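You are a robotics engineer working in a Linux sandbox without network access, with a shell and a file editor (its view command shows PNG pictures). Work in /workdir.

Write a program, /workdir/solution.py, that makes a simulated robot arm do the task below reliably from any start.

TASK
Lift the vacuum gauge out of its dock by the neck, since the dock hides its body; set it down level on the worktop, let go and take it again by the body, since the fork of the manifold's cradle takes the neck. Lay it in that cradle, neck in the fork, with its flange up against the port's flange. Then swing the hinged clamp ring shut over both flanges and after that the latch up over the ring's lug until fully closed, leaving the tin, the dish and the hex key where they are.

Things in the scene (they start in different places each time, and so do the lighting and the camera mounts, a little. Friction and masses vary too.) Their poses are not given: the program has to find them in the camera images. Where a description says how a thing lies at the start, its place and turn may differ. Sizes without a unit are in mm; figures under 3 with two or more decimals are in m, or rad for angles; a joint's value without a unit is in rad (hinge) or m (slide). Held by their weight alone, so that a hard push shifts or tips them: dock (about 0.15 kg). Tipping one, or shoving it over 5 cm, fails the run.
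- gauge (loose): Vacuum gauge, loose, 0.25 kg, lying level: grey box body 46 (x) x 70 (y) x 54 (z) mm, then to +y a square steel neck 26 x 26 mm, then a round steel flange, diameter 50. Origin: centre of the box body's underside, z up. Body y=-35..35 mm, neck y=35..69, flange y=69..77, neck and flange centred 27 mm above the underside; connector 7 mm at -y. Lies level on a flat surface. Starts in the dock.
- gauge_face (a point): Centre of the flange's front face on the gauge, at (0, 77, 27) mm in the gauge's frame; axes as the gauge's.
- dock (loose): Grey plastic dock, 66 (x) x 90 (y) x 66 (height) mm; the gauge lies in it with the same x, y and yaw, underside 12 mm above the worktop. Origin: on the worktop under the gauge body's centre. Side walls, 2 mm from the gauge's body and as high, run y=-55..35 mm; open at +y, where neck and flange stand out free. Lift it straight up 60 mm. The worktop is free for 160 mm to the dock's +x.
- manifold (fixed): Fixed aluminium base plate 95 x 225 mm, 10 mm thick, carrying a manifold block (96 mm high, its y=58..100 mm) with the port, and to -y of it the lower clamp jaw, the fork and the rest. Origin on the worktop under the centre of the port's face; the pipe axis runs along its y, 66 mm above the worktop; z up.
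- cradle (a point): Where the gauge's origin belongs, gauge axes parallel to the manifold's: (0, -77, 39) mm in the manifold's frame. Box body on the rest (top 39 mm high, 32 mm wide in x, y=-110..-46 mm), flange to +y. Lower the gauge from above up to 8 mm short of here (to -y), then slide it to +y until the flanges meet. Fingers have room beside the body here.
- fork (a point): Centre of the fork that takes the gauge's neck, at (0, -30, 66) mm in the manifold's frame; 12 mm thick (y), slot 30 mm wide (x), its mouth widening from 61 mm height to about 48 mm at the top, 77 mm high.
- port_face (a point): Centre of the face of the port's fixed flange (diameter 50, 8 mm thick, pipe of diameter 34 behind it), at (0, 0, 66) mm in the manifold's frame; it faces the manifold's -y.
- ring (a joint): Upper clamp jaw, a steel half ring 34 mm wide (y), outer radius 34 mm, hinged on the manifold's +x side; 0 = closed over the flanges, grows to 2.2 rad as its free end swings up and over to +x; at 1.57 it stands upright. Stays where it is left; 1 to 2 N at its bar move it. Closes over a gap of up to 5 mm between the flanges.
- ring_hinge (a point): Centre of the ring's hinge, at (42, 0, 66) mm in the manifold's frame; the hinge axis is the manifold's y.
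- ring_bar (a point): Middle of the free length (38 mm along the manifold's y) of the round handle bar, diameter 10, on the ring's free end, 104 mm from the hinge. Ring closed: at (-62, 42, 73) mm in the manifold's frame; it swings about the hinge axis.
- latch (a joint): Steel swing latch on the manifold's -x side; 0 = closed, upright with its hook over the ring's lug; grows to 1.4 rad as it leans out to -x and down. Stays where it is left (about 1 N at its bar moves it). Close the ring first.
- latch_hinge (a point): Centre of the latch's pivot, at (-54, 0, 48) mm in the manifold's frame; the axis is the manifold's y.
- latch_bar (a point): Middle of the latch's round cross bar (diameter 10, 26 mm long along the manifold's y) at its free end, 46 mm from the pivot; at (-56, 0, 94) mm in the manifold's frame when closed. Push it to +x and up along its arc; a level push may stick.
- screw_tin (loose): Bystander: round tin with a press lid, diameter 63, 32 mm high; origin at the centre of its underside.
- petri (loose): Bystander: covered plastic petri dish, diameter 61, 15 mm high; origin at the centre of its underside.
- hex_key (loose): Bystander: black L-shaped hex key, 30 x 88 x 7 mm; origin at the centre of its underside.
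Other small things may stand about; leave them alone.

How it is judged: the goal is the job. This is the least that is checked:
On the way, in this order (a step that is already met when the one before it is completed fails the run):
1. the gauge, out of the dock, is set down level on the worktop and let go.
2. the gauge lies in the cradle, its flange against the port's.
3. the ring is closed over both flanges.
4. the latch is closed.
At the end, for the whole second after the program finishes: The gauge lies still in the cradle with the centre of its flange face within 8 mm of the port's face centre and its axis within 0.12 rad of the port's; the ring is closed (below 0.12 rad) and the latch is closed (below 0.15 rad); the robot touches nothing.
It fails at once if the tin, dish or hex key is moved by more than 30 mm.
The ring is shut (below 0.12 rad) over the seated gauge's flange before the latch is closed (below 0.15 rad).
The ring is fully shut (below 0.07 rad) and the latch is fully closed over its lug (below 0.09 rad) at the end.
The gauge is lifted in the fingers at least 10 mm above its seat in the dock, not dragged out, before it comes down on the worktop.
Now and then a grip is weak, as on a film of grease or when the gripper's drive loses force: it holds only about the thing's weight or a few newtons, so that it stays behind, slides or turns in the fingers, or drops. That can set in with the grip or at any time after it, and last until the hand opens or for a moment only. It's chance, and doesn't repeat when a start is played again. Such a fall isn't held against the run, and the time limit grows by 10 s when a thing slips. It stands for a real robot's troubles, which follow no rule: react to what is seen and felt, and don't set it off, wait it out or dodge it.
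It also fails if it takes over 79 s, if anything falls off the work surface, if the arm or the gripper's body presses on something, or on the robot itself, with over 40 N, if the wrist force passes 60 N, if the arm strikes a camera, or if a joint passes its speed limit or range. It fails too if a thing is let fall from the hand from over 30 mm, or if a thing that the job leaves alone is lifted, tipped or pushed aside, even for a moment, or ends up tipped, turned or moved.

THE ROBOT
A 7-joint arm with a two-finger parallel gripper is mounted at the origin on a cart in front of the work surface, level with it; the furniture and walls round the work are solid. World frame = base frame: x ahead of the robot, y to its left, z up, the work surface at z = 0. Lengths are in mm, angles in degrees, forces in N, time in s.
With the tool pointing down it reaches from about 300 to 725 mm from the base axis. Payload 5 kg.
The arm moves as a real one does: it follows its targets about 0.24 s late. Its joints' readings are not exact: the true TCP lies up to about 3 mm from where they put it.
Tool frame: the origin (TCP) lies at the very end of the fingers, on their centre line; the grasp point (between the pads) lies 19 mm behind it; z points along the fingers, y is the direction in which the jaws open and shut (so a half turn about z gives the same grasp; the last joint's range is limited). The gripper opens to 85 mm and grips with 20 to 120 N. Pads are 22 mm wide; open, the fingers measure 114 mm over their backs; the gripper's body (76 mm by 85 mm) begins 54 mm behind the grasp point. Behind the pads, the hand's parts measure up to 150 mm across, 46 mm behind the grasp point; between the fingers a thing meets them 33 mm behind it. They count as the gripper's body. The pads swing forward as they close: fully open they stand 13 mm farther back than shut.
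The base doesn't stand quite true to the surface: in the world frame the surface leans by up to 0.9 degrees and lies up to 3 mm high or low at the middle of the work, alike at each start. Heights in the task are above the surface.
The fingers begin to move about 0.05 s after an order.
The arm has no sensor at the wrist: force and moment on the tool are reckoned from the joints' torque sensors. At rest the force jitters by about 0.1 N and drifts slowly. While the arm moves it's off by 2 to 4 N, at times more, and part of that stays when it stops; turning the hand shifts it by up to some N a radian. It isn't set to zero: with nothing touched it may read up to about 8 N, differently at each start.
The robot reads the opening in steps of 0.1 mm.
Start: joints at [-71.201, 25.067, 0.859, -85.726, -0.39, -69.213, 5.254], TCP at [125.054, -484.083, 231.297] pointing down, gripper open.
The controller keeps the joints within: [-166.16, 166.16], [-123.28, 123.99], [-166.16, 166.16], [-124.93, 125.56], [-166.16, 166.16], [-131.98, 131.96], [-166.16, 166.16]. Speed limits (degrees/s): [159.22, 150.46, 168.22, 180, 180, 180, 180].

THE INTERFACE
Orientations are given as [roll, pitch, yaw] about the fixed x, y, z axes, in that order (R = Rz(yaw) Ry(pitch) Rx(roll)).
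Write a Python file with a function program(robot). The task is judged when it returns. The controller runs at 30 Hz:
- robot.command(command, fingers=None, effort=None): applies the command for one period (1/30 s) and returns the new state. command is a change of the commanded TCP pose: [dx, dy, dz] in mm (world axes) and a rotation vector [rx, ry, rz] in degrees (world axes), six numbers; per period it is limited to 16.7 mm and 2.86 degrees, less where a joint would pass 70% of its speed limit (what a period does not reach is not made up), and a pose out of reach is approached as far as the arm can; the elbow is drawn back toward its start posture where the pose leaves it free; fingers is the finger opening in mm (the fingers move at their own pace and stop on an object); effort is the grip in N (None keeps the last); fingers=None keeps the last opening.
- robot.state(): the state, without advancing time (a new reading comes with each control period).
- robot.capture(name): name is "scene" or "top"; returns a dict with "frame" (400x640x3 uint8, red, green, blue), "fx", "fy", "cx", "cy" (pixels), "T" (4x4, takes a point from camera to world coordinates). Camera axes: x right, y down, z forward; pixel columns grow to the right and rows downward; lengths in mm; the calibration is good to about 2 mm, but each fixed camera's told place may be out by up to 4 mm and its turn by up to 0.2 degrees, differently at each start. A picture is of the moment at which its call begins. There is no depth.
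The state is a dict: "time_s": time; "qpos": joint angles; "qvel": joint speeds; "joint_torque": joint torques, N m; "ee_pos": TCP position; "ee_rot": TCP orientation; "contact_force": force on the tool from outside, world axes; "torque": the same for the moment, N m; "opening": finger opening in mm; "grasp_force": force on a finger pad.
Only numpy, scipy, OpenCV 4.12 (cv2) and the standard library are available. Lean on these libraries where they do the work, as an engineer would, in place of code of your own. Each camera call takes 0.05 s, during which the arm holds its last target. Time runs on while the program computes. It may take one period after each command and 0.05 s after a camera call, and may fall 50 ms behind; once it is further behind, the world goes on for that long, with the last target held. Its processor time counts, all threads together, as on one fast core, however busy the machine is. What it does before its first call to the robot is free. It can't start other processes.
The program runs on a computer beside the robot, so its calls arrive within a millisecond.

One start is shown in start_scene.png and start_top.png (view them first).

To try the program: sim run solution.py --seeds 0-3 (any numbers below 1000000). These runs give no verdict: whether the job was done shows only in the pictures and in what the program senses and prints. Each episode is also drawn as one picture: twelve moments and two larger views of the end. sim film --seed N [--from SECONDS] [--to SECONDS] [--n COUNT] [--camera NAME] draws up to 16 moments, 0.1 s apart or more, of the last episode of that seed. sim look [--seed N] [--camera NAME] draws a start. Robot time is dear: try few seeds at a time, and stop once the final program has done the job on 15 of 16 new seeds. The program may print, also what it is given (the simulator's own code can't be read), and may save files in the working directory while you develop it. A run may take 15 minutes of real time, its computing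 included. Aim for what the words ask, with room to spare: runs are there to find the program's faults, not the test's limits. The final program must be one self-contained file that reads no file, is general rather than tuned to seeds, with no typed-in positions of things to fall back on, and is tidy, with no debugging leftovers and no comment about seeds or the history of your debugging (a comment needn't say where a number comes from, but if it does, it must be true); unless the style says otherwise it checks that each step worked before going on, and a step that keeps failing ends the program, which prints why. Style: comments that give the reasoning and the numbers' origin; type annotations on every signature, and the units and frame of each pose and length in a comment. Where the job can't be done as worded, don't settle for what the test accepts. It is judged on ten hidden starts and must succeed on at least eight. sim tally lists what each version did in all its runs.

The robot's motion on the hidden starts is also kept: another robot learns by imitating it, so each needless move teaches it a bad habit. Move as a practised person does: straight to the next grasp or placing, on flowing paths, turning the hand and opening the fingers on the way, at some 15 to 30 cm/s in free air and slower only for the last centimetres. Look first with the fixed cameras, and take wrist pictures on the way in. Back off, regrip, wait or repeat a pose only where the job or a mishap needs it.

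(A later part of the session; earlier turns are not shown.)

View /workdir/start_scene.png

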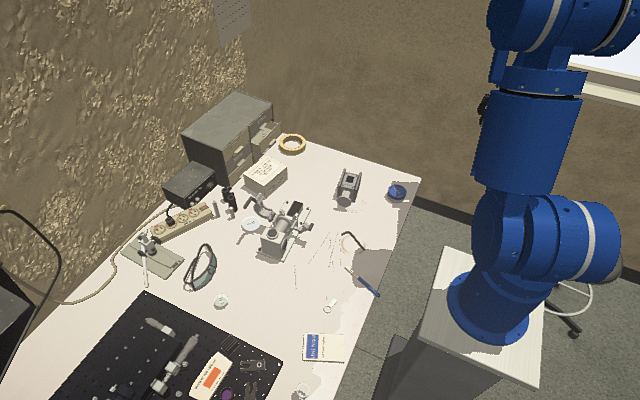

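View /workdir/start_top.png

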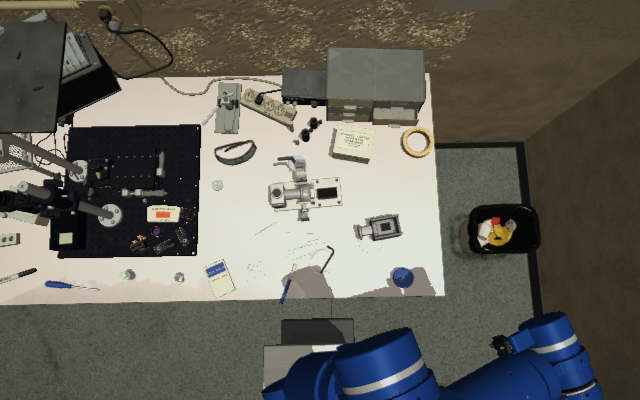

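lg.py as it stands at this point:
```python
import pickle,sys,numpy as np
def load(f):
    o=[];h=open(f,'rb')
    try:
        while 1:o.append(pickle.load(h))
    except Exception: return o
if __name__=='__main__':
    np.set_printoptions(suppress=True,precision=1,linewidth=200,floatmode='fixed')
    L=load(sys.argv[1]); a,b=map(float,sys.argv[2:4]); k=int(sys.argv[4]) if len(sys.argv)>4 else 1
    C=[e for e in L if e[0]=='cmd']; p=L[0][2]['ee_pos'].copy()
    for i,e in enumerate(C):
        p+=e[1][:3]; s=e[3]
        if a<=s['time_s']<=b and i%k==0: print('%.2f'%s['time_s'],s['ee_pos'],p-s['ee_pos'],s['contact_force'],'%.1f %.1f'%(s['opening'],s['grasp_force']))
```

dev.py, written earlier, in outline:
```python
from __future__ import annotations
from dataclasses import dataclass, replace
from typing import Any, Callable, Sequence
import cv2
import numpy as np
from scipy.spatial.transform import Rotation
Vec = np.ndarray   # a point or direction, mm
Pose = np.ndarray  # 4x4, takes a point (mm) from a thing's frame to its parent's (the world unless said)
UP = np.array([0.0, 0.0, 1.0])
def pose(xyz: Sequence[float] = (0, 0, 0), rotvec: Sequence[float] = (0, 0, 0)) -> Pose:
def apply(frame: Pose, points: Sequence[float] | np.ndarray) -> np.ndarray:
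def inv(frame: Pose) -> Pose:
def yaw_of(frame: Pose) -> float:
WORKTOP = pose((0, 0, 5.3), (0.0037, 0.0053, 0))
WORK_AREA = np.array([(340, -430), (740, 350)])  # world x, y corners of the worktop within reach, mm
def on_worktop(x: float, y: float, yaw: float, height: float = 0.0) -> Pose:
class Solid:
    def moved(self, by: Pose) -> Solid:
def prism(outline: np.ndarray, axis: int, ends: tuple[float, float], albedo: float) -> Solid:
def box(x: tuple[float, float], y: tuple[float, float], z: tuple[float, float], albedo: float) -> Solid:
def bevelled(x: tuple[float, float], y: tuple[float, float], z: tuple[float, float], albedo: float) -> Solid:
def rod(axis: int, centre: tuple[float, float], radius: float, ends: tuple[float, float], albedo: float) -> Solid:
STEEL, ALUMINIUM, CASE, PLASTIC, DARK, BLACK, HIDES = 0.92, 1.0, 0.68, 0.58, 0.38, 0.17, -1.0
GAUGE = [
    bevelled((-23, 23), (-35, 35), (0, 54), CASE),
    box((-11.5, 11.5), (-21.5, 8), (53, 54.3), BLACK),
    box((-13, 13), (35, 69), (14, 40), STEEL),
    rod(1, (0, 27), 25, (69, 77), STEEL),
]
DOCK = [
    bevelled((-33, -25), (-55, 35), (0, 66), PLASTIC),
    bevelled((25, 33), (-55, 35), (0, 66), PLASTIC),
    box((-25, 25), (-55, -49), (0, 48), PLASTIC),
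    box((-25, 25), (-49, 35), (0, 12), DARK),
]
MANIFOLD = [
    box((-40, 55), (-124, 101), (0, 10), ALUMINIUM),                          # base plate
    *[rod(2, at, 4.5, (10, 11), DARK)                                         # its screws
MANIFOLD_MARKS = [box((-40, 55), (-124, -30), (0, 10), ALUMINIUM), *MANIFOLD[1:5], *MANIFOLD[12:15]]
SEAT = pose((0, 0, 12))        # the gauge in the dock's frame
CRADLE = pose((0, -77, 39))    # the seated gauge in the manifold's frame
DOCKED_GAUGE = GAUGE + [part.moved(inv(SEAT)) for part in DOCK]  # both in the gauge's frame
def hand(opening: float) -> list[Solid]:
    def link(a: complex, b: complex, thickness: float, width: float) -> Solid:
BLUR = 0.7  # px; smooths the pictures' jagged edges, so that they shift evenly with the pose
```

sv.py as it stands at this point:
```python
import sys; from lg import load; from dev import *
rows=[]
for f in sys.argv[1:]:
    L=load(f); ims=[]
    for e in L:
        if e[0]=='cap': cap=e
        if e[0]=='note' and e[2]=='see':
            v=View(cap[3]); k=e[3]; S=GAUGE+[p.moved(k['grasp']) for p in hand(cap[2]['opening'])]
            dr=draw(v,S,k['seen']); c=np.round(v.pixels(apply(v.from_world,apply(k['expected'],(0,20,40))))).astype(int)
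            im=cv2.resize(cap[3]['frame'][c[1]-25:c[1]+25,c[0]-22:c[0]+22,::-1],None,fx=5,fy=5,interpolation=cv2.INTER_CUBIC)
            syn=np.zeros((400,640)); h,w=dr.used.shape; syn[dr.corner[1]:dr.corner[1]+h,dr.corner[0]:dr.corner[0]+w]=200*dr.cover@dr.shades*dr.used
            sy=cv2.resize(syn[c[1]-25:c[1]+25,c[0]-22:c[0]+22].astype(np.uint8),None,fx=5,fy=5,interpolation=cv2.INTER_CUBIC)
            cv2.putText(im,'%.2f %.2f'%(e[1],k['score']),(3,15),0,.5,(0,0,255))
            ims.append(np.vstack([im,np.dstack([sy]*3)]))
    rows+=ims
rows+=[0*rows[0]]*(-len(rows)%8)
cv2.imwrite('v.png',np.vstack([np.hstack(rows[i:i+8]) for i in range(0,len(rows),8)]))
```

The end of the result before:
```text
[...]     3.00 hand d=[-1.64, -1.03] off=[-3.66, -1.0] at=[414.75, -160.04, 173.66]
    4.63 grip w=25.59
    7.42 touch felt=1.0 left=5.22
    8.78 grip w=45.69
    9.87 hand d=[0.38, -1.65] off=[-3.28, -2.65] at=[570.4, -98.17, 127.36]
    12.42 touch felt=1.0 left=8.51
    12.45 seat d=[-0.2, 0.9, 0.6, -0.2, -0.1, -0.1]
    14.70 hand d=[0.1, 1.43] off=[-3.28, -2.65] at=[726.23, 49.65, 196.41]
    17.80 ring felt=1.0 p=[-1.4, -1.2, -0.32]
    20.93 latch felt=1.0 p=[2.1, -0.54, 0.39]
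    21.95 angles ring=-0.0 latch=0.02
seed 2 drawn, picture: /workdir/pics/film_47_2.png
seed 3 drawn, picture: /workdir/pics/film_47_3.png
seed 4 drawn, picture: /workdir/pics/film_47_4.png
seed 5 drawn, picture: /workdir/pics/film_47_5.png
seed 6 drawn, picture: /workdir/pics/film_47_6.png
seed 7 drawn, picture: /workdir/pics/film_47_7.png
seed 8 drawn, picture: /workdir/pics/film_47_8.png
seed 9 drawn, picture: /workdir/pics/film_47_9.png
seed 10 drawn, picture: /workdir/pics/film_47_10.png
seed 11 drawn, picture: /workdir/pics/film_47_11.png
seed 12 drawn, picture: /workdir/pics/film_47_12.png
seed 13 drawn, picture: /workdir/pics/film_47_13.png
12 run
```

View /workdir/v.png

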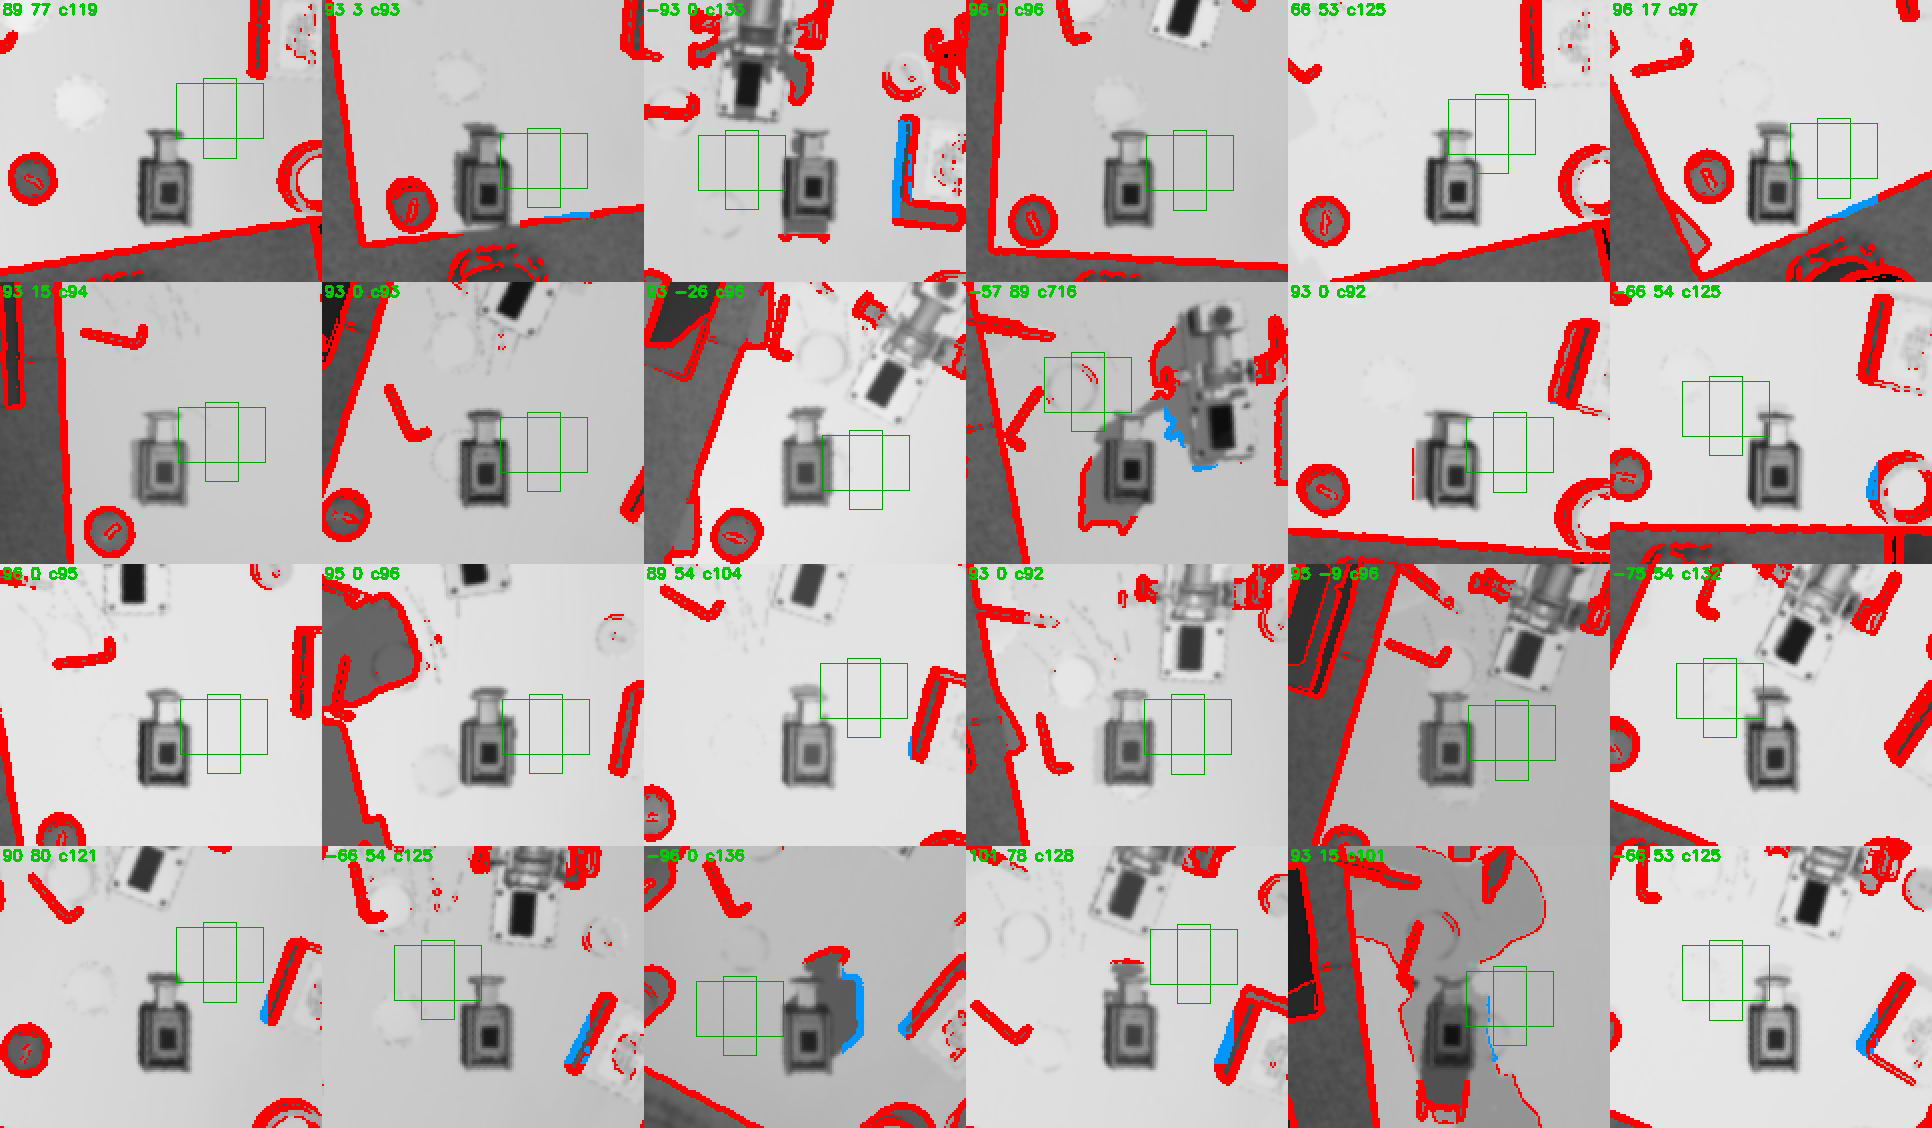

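```bash
cd /workdir; python3 lg.py log/r14912_109.pkl 4 5.6 1; echo; python3 lg.py log/r14912_86.pkl 10.4 12.7 2; echo; python3 lg.py log/r14946_413.pkl 8.6 13.7 3; sim film --seed 5 --from 4.2 --to 6 --n 8
```

```bash
cd /workdir; cat > sv.py <<'E'
import sys; from lg import load; from dev import *
rows=[]
for f in sys.argv[1:]:
    L=load(f); ims=[]
    for e in L[3:]:
        if e[0]=='cap' and e[1]=='scene':
            v=View(e[3]); c=np.round(v.pixels(apply(v.from_world,e[2]['ee_pos']+(0,15,0)))).astype(int)
            im=cv2.resize(cv2.getRectSubPix(e[3]['frame'],(50,60),c.astype(float))[...,::-1],None,fx=4,fy=4,interpolation=cv2.INTER_CUBIC)
            im=(255*(im/255)**.7).astype(np.uint8)
            cv2.putText(im,'%.2f'%(e[2]['time_s']),(3,15),0,.5,(0,0,255)); ims.append(im)
    rows+=ims+[0*ims[0]]*(-len(ims)%9)
cv2.imwrite('v.png',np.vstack([np.hstack(rows[i:i+9]) for i in range(0,len(rows),9)]))
E
python3 sv.py log/r14912_109.pkl log/r14912_86.pkl log/r14946_413.pkl
```

View /workdir/v.png

View /workdir/pics/film_47_5.png

```text
4.03 [ 472.2 -280.8   32.3] [-1.0 -0.5 -1.5] [ 1.0 -3.9 -0.9] 45.8 0.0
4.06 [ 472.1 -280.6   32.1] [-1.0 -0.6 -1.3] [ 1.1 -3.8 -0.6] 40.6 0.0
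4.09 [ 472.1 -280.5   31.9] [-1.0 -0.7 -1.1] [ 1.1 -4.0 -1.0] 35.5 0.0
4.12 [ 472.1 -280.4   31.7] [-1.0 -0.8 -1.0] [ 1.2 -3.7 -0.7] 30.3 0.0
4.16 [ 472.2 -280.4   31.7] [-1.1 -0.9 -0.9] [ 2.6 -1.8  7.1] 25.5 24.6
4.19 [ 472.3 -280.4   31.7] [-1.1 -0.8 -0.9] [ 0.2 -2.5  8.4] 25.5 28.8
4.22 [ 472.3 -280.4   31.7] [-1.1 -0.8 -0.9] [-0.6 -2.6  8.1] 25.5 28.7
4.26 [ 472.3 -280.4   31.7] [-1.1 -0.9 -0.4] [-1.2 -2.7  7.8] 25.5 28.7
4.34 [ 472.3 -280.4   31.6] [-1.2 -0.9  1.7] [-1.9 -3.1  7.6] 25.5 28.5
4.38 [ 472.4 -280.3   31.6] [-1.2 -0.9  5.6] [ 0.3 -4.1  0.6] 25.5 27.3
4.41 [ 472.4 -280.3   31.6] [-1.3 -0.9 11.2] [ 0.4 -3.8  1.6] 25.5 27.4
4.44 [ 472.4 -280.3   31.6] [-1.3 -0.9 17.9] [ 0.5 -3.3  2.0] 25.6 25.4
4.47 [ 472.4 -280.4   31.5] [-1.3 -0.9 23.3] [ 0.5 -3.0  1.3] 25.7 16.4
4.51 [ 472.3 -280.4   31.6] [-1.1 -0.9 28.4] [ 2.6 -4.9 -1.6] 25.7 14.7
4.54 [ 470.9 -279.8   32.5] [ 0.2 -1.4 32.9] [ 3.0 -4.6 -2.6] 25.7 14.1
4.58 [ 469.0 -279.0   34.3] [ 2.1 -2.2 36.4] [ 2.4 -4.6 -1.7] 25.7 13.7
4.61 [ 467.3 -278.4   37.2] [ 3.8 -2.8 38.9] [ 2.3 -5.0 -2.5] 25.7 13.0
4.64 [ 466.3 -278.1   41.2] [ 4.9 -3.2 40.2] [ 1.9 -4.0 -2.0] 25.7 11.9
4.67 [ 466.2 -278.2   46.2] [ 5.0 -3.0 40.5] [ 2.7 -2.9 -1.5] 25.7 10.1
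4.71 [ 466.7 -278.9   52.1] [ 4.4 -2.4 40.0] [ 2.0 -2.9 -1.0] 25.7 7.1
4.74 [ 467.9 -279.8   58.5] [ 3.3 -1.5 38.9] [ 3.0 -3.0 -0.7] 22.5 0.0
4.78 [ 469.2 -280.6   65.0] [ 2.0 -0.7 37.8] [ 3.2 -3.2 -0.4] 17.2 0.0
4.86 [ 471.1 -281.7   79.8] [ 0.4  0.3 30.4] [ 2.6 -2.5 -0.1] 3.8 0.0
4.89 [ 471.4 -281.8   84.8] [-0.1  0.3 10.3] [ 1.4 -2.7 -1.6] 0.4 0.0
4.92 [ 471.6 -281.8   89.3] [-0.3  0.4  5.9] [ 0.7 -2.0 -0.2] 0.0 0.0
4.96 [ 472.2 -282.1   92.8] [-0.8  0.6  2.4] [ 1.0 -1.6  0.6] 0.0 0.0
4.99 [ 472.7 -282.3   95.2] [-1.4  0.8  0.0] [ 1.1 -2.0  1.0] 0.0 0.0
5.03 [ 472.9 -282.4   96.4] [-1.6  0.9 -1.2] [ 1.9 -0.9  1.1] 0.0 0.0
5.06 [ 472.7 -282.3   96.6] [-1.3  0.8 -1.5] [ 1.9 -0.7  1.0] 0.0 0.0
5.09 [ 472.3 -282.1   96.6] [-0.9  0.6 -1.4] [ 1.7 -0.7  0.5] 0.0 0.0
5.12 [ 472.0 -282.0   96.6] [-0.7  0.5 -1.4] [ 1.8 -0.7  0.1] 0.0 0.0
5.16 [ 471.8 -282.0   96.6] [-0.5  0.5 -1.4] [ 1.9 -0.9  0.7] 0.0 0.0
5.19 [ 471.7 -281.9   96.6] [-0.4  0.5 -1.4] [ 1.6 -0.7  0.7] 0.0 0.0
5.22 [ 471.6 -281.9   96.6] [-0.3  0.4 -1.4] [ 1.7 -0.7  0.9] 0.0 0.0
5.26 [ 471.6 -281.9   96.5] [-0.3  0.4 -1.4] [ 2.0 -0.9  0.8] 0.0 0.0
5.29 [ 471.5 -281.9   96.5] [-0.2  0.4 -1.3] [ 1.7 -0.8  0.6] 0.0 0.0
5.33 [ 471.5 -281.9   96.5] [-0.2  0.5 -1.3] [ 2.1 -0.9  0.8] 0.0 0.0
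5.36 [ 471.5 -281.9   96.5] [-0.2  0.5 -1.3] [ 2.0 -0.7  0.9] 0.0 0.0
5.39 [ 471.5 -281.9   96.5] [-0.2  0.5 -1.3] [ 2.1 -0.6  0.5] 0.0 0.0
5.42 [ 471.6 -282.0   96.5] [-0.2  0.5 -1.3] [ 1.9 -0.9  0.7] 0.0 0.0
5.46 [ 471.6 -282.0   96.5] [-0.3  0.5 -1.3] [ 2.2 -0.8  0.6] 0.0 0.0
5.49 [ 471.6 -282.0   96.5] [-0.3  0.5 -1.3] [ 2.2 -1.0  0.3] 0.0 0.0
5.53 [ 471.6 -282.0   96.4] [-0.3  0.5 -1.3] [ 2.1 -1.1  0.4] 0.0 0.0
5.56 [ 471.7 -282.0   96.4] [-0.3  0.5 -1.3] [ 2.4 -1.2  0.6] 0.0 0.0
5.59 [ 471.7 -282.0   96.4] [-0.4  0.5 -1.2] [ 2.2 -1.3  0.5] 0.0 0.0

10.44 [500.7  23.1 130.3] [ -0.4  28.0 -13.8] [-2.1  0.7 -3.0] 45.6 28.3
10.51 [501.8  32.9 129.6] [ -1.5  19.5 -18.1] [-1.0  0.3 -1.1] 45.6 28.3
10.57 [502.7  41.0 127.7] [ -2.5  11.8 -20.8] [-0.3  1.5 -1.7] 45.6 28.3
10.64 [502.5  46.9 123.4] [ -2.2   5.9 -21.2] [ 0.5  0.7 -2.3] 45.6 28.3
10.76 [500.9  52.8 112.7] [ -0.7   0.0 -17.0] [ 1.0 -0.1 -3.5] 45.6 28.3
10.82 [500.4  54.3 107.0] [ -0.1  -1.5 -17.7] [ 0.3  0.4 -2.2] 45.6 28.3
10.89 [500.5  54.1 102.0] [ -0.2  -1.3 -17.3] [ 0.9  0.4 -1.8] 45.6 28.3
10.96 [500.5  53.0  97.2] [ -0.3  -0.1 -17.2] [ 0.4  0.7 -2.0] 45.6 28.3
11.03 [500.5  51.9  92.5] [ -0.2   0.9 -16.4] [ 1.5 -0.3 -2.3] 45.6 28.3
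11.09 [500.4  51.5  87.7] [ -0.2   1.4 -14.0] [ 1.4 -0.2 -2.5] 45.6 28.3
11.16 [500.3  51.5  83.3] [ -0.1   1.3 -11.9] [ 1.3 -0.3 -2.6] 45.6 28.3
11.28 [500.3  51.7  77.2] [-0.1  1.1 -9.1] [ 0.7 -0.1 -3.3] 45.6 28.3
11.34 [500.4  52.0  74.7] [-0.2  0.9 -8.8] [ 1.0  0.0 -3.3] 45.6 28.3
11.41 [500.6  52.2  72.4] [-0.3  0.6 -7.3] [ 0.5 -0.2 -3.1] 45.6 28.3
11.47 [500.5  52.2  70.3] [-0.3  0.6 -5.7] [ 0.0  0.2 -4.2] 45.6 28.3
11.54 [500.4  52.2  68.5] [-0.1  0.6 -4.1] [-0.0 -0.1 -3.8] 45.6 28.3
11.61 [500.3  52.3  67.2] [-0.1  0.8 -2.8] [-0.0  0.4 -3.7] 45.6 28.3
11.68 [500.3  52.4  66.2] [-0.0  1.1 -1.9] [-0.2  0.1 -3.7] 45.6 28.3
11.74 [500.2  52.5  65.7] [ 0.0  1.5 -1.3] [-0.2  0.4 -3.8] 45.6 28.3
11.81 [500.1  52.6  65.4] [ 0.1  1.9 -1.1] [-0.3 -1.5  4.2] 45.6 29.3
11.88 [500.1  52.6  65.4] [ 0.1  2.4 -1.0] [ 0.4 -2.3  7.6] 45.6 29.7
11.94 [500.0  52.7  65.4] [ 0.1  2.8 -1.0] [ 0.7 -1.9  8.2] 45.6 29.8
12.01 [499.8  53.0  65.4] [ 0.3  3.1 -1.0] [ 1.3 -2.9 12.2] 45.6 30.3
12.07 [499.7  53.2  65.4] [ 0.4  3.4 -1.0] [ 1.7 -3.8 15.7] 45.6 30.7
12.14 [499.5  53.5  65.4] [ 0.6  3.7 -1.0] [ 2.1 -3.7 18.1] 45.6 31.0
12.21 [499.3  53.8  65.3] [ 0.8  3.9 -0.9] [ 2.1 -4.1 21.1] 45.6 31.4
12.28 [499.1  54.1  65.3] [ 1.0  4.1 -0.9] [ 2.9 -5.0 23.6] 45.6 31.7
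12.34 [498.9  54.3  65.3] [ 1.1  4.4 -0.9] [ 4.3 -6.0 25.2] 45.6 31.9
12.41 [498.8  54.6  65.3] [ 1.2  4.7 -0.9] [ 6.1 -7.4 25.3] 45.6 31.9
12.47 [498.8  55.1  65.4] [ 0.0 -1.5 -0.0] [ 3.8 -5.9 22.4] 45.6 31.5
12.54 [498.3  55.8  65.1] [ 0.6 -2.2  0.3] [ 0.5  0.6 -0.4] 51.5 0.0
12.61 [498.0  56.1  64.8] [ 0.8 -2.5  0.5] [ 0.1  1.0 -2.2] 61.1 0.0
12.68 [497.9  56.2  64.8] [ 0.9 -2.5  2.3] [ 0.4  0.5 -1.8] 63.9 0.0

8.68 [ 597.8 -150.3   22.5] [ 0.1 -0.5 -0.9] [ 1.7 -4.1 -0.2] 46.1 26.1
8.78 [ 597.9 -150.4   22.6] [-0.0 -0.4 -0.6] [ 0.9 -3.8 -2.4] 46.1 26.0
8.93 [ 597.7 -150.9   22.9] [ 0.2  0.1 10.8] [ 1.0 -3.5 -2.9] 46.1 26.0
9.03 [ 595.8 -151.0   23.4] [ 2.1  0.2 30.4] [ 1.1 -2.5 -2.9] 46.1 26.1
9.12 [ 593.3 -150.5   29.1] [ 4.3 -0.1 50.5] [ 0.4 -2.2 -5.6] 46.1 26.0
9.22 [ 594.2 -151.4   47.0] [ 0.5  4.7 54.3] [ 1.0 -1.8 -3.7] 46.1 26.0
9.38 [ 595.3 -151.5   80.7] [-7.7 14.2 36.4] [-0.7 -2.8 -3.3] 46.1 26.0
9.47 [ 594.8 -147.2   98.5] [-22.1  29.8  28.3] [-1.0 -2.6 -1.1] 46.1 26.1
9.57 [ 592.1 -135.0  112.1] [-34.2  37.4  15.5] [ 1.5 -0.1 -2.2] 46.1 26.1
9.68 [ 577.4 -119.1  120.3] [-34.5  41.2   7.8] [-0.1 -3.0 -0.5] 46.1 26.1
9.78 [ 563.1 -101.6  125.0] [-35.1  43.6   3.4] [-0.1 -2.8 -2.4] 46.1 26.1
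9.93 [542.4 -73.2 128.5] [-33.2  40.4   0.4] [ 1.5 -2.0 -1.7] 46.1 26.1
10.03 [529.9 -55.6 129.5] [-39.2  47.2  -0.1] [ 2.4 -1.7 -1.6] 46.1 26.1
10.12 [514.5 -35.4 129.5] [-36.4  48.7  -0.1] [ 0.4 -0.5 -2.9] 46.1 26.1
10.22 [498.9 -14.0 130.1] [-26.3  48.9  -1.6] [-0.0 -1.1 -5.1] 46.1 26.1
10.43 [480.5  25.9 131.1] [-6.5 31.0 -5.2] [ 0.0 -1.0 -2.4] 46.1 26.1
10.53 [477.8  41.3 130.0] [ -2.7  23.1 -13.0] [ 0.4 -1.1 -3.0] 46.1 26.1
10.62 [478.4  53.0 128.9] [ -3.1  13.2 -20.1] [ 1.6 -1.3 -2.2] 46.1 26.1
10.72 [479.1  60.4 123.8] [ -3.7   6.0 -22.0] [ 1.0 -2.5 -1.6] 46.1 26.1
10.82 [477.1  63.5 114.5] [ -1.8   3.0 -19.7] [ 0.7 -1.5 -1.7] 46.1 26.1
10.97 [475.3  64.3 101.2] [  0.1   2.1 -15.2] [ 1.5 -0.7 -2.4] 46.1 26.1
11.07 [475.5  64.4  94.9] [ -0.2   2.0 -17.6] [ 2.0 -0.7 -2.4] 46.1 26.1
11.18 [475.9  64.3  88.4] [ -0.5   2.2 -15.1] [ 2.4 -1.8 -2.1] 46.1 26.1
11.28 [475.4  63.9  81.8] [ -0.0   2.6 -11.9] [ 2.1 -2.3 -2.8] 46.1 26.1
11.38 [475.2  63.6  76.5] [  0.2   2.9 -10.1] [ 2.9 -3.5 -2.9] 46.1 26.1
11.53 [475.4  64.2  70.9] [-0.1  2.2 -6.3] [ 6.2 -4.9 -2.7] 46.1 25.6
11.62 [475.7  66.0  68.4] [-0.4  0.4 -4.3] [ 6.6 -5.8 -2.1] 46.1 25.5
11.72 [475.8  67.1  66.7] [-0.4 -0.3 -2.6] [ 7.1 -6.0 -2.3] 46.0 25.4
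11.82 [475.8  67.5  65.7] [-0.3  0.1 -1.7] [ 8.0 -5.6 -1.9] 46.0 25.4
11.93 [475.8  67.8  65.3] [-0.2  0.5 -1.2] [ 8.5 -6.2 -2.3] 46.0 25.4
12.03 [475.8  68.3  65.0] [-0.1  0.8 -1.0] [ 9.2 -6.4 -2.5] 46.0 25.4
12.12 [475.8  68.7  64.8] [ 0.1  1.2 -0.7] [ 9.3 -6.9 -2.5] 46.0 25.4
12.22 [475.7  69.0  64.7] [ 0.2  1.7 -0.6] [ 9.8 -7.0 -3.0] 46.0 25.4
12.32 [475.7  69.4  64.6] [ 0.4  2.2 -0.5] [10.3 -7.3 -2.7] 46.0 25.4
12.43 [475.6  69.7  64.4] [ 0.6  2.6 -0.3] [10.2 -7.2 -2.7] 46.0 25.4
12.53 [475.6  70.0  64.3] [ 0.7  3.1 -0.2] [10.2 -7.3 -2.4] 46.0 25.4
12.62 [475.5  70.3  64.1] [ 0.9  3.6 -0.0] [10.7 -6.5 -2.3] 46.0 25.4
12.72 [475.5  70.6  64.0] [1.0 4.0 0.1] [11.2 -6.3 -1.9] 46.0 25.3
12.82 [475.4  71.0  63.9] [1.2 4.5 0.2] [11.8 -6.9 -2.2] 46.0 25.4
12.93 [475.5  71.6  63.8] [1.3 4.7 0.3] [14.5 -7.4 -2.5] 46.0 25.3
13.03 [475.4  72.2  63.8] [1.4 4.8 0.4] [15.2 -6.8 -2.5] 46.0 25.7
13.12 [475.3  73.1  63.6] [1.7 4.8 0.5] [15.8 -7.6 -1.6] 45.8 25.3
13.22 [475.3  73.6  63.5] [1.8 5.0 0.6] [16.5 -8.4 -1.6] 45.8 25.6
13.32 [475.1  74.4  63.4] [2.0 5.1 0.7] [15.6 -6.5 -2.6] 45.8 25.7
13.43 [475.1  75.0  63.3] [2.1 5.0 0.8] [15.8 -8.3 -1.5] 45.7 26.1
13.53 [475.3  75.9  63.3] [2.0 4.4 0.8] [13.9 -7.6 -1.4] 45.7 26.4
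13.62 [475.0  76.4  63.2] [ 0.1 -1.5  0.1] [ 1.6 -3.4  0.9] 47.2 0.0
picture: /workdir/pics/part_0_5.png
```

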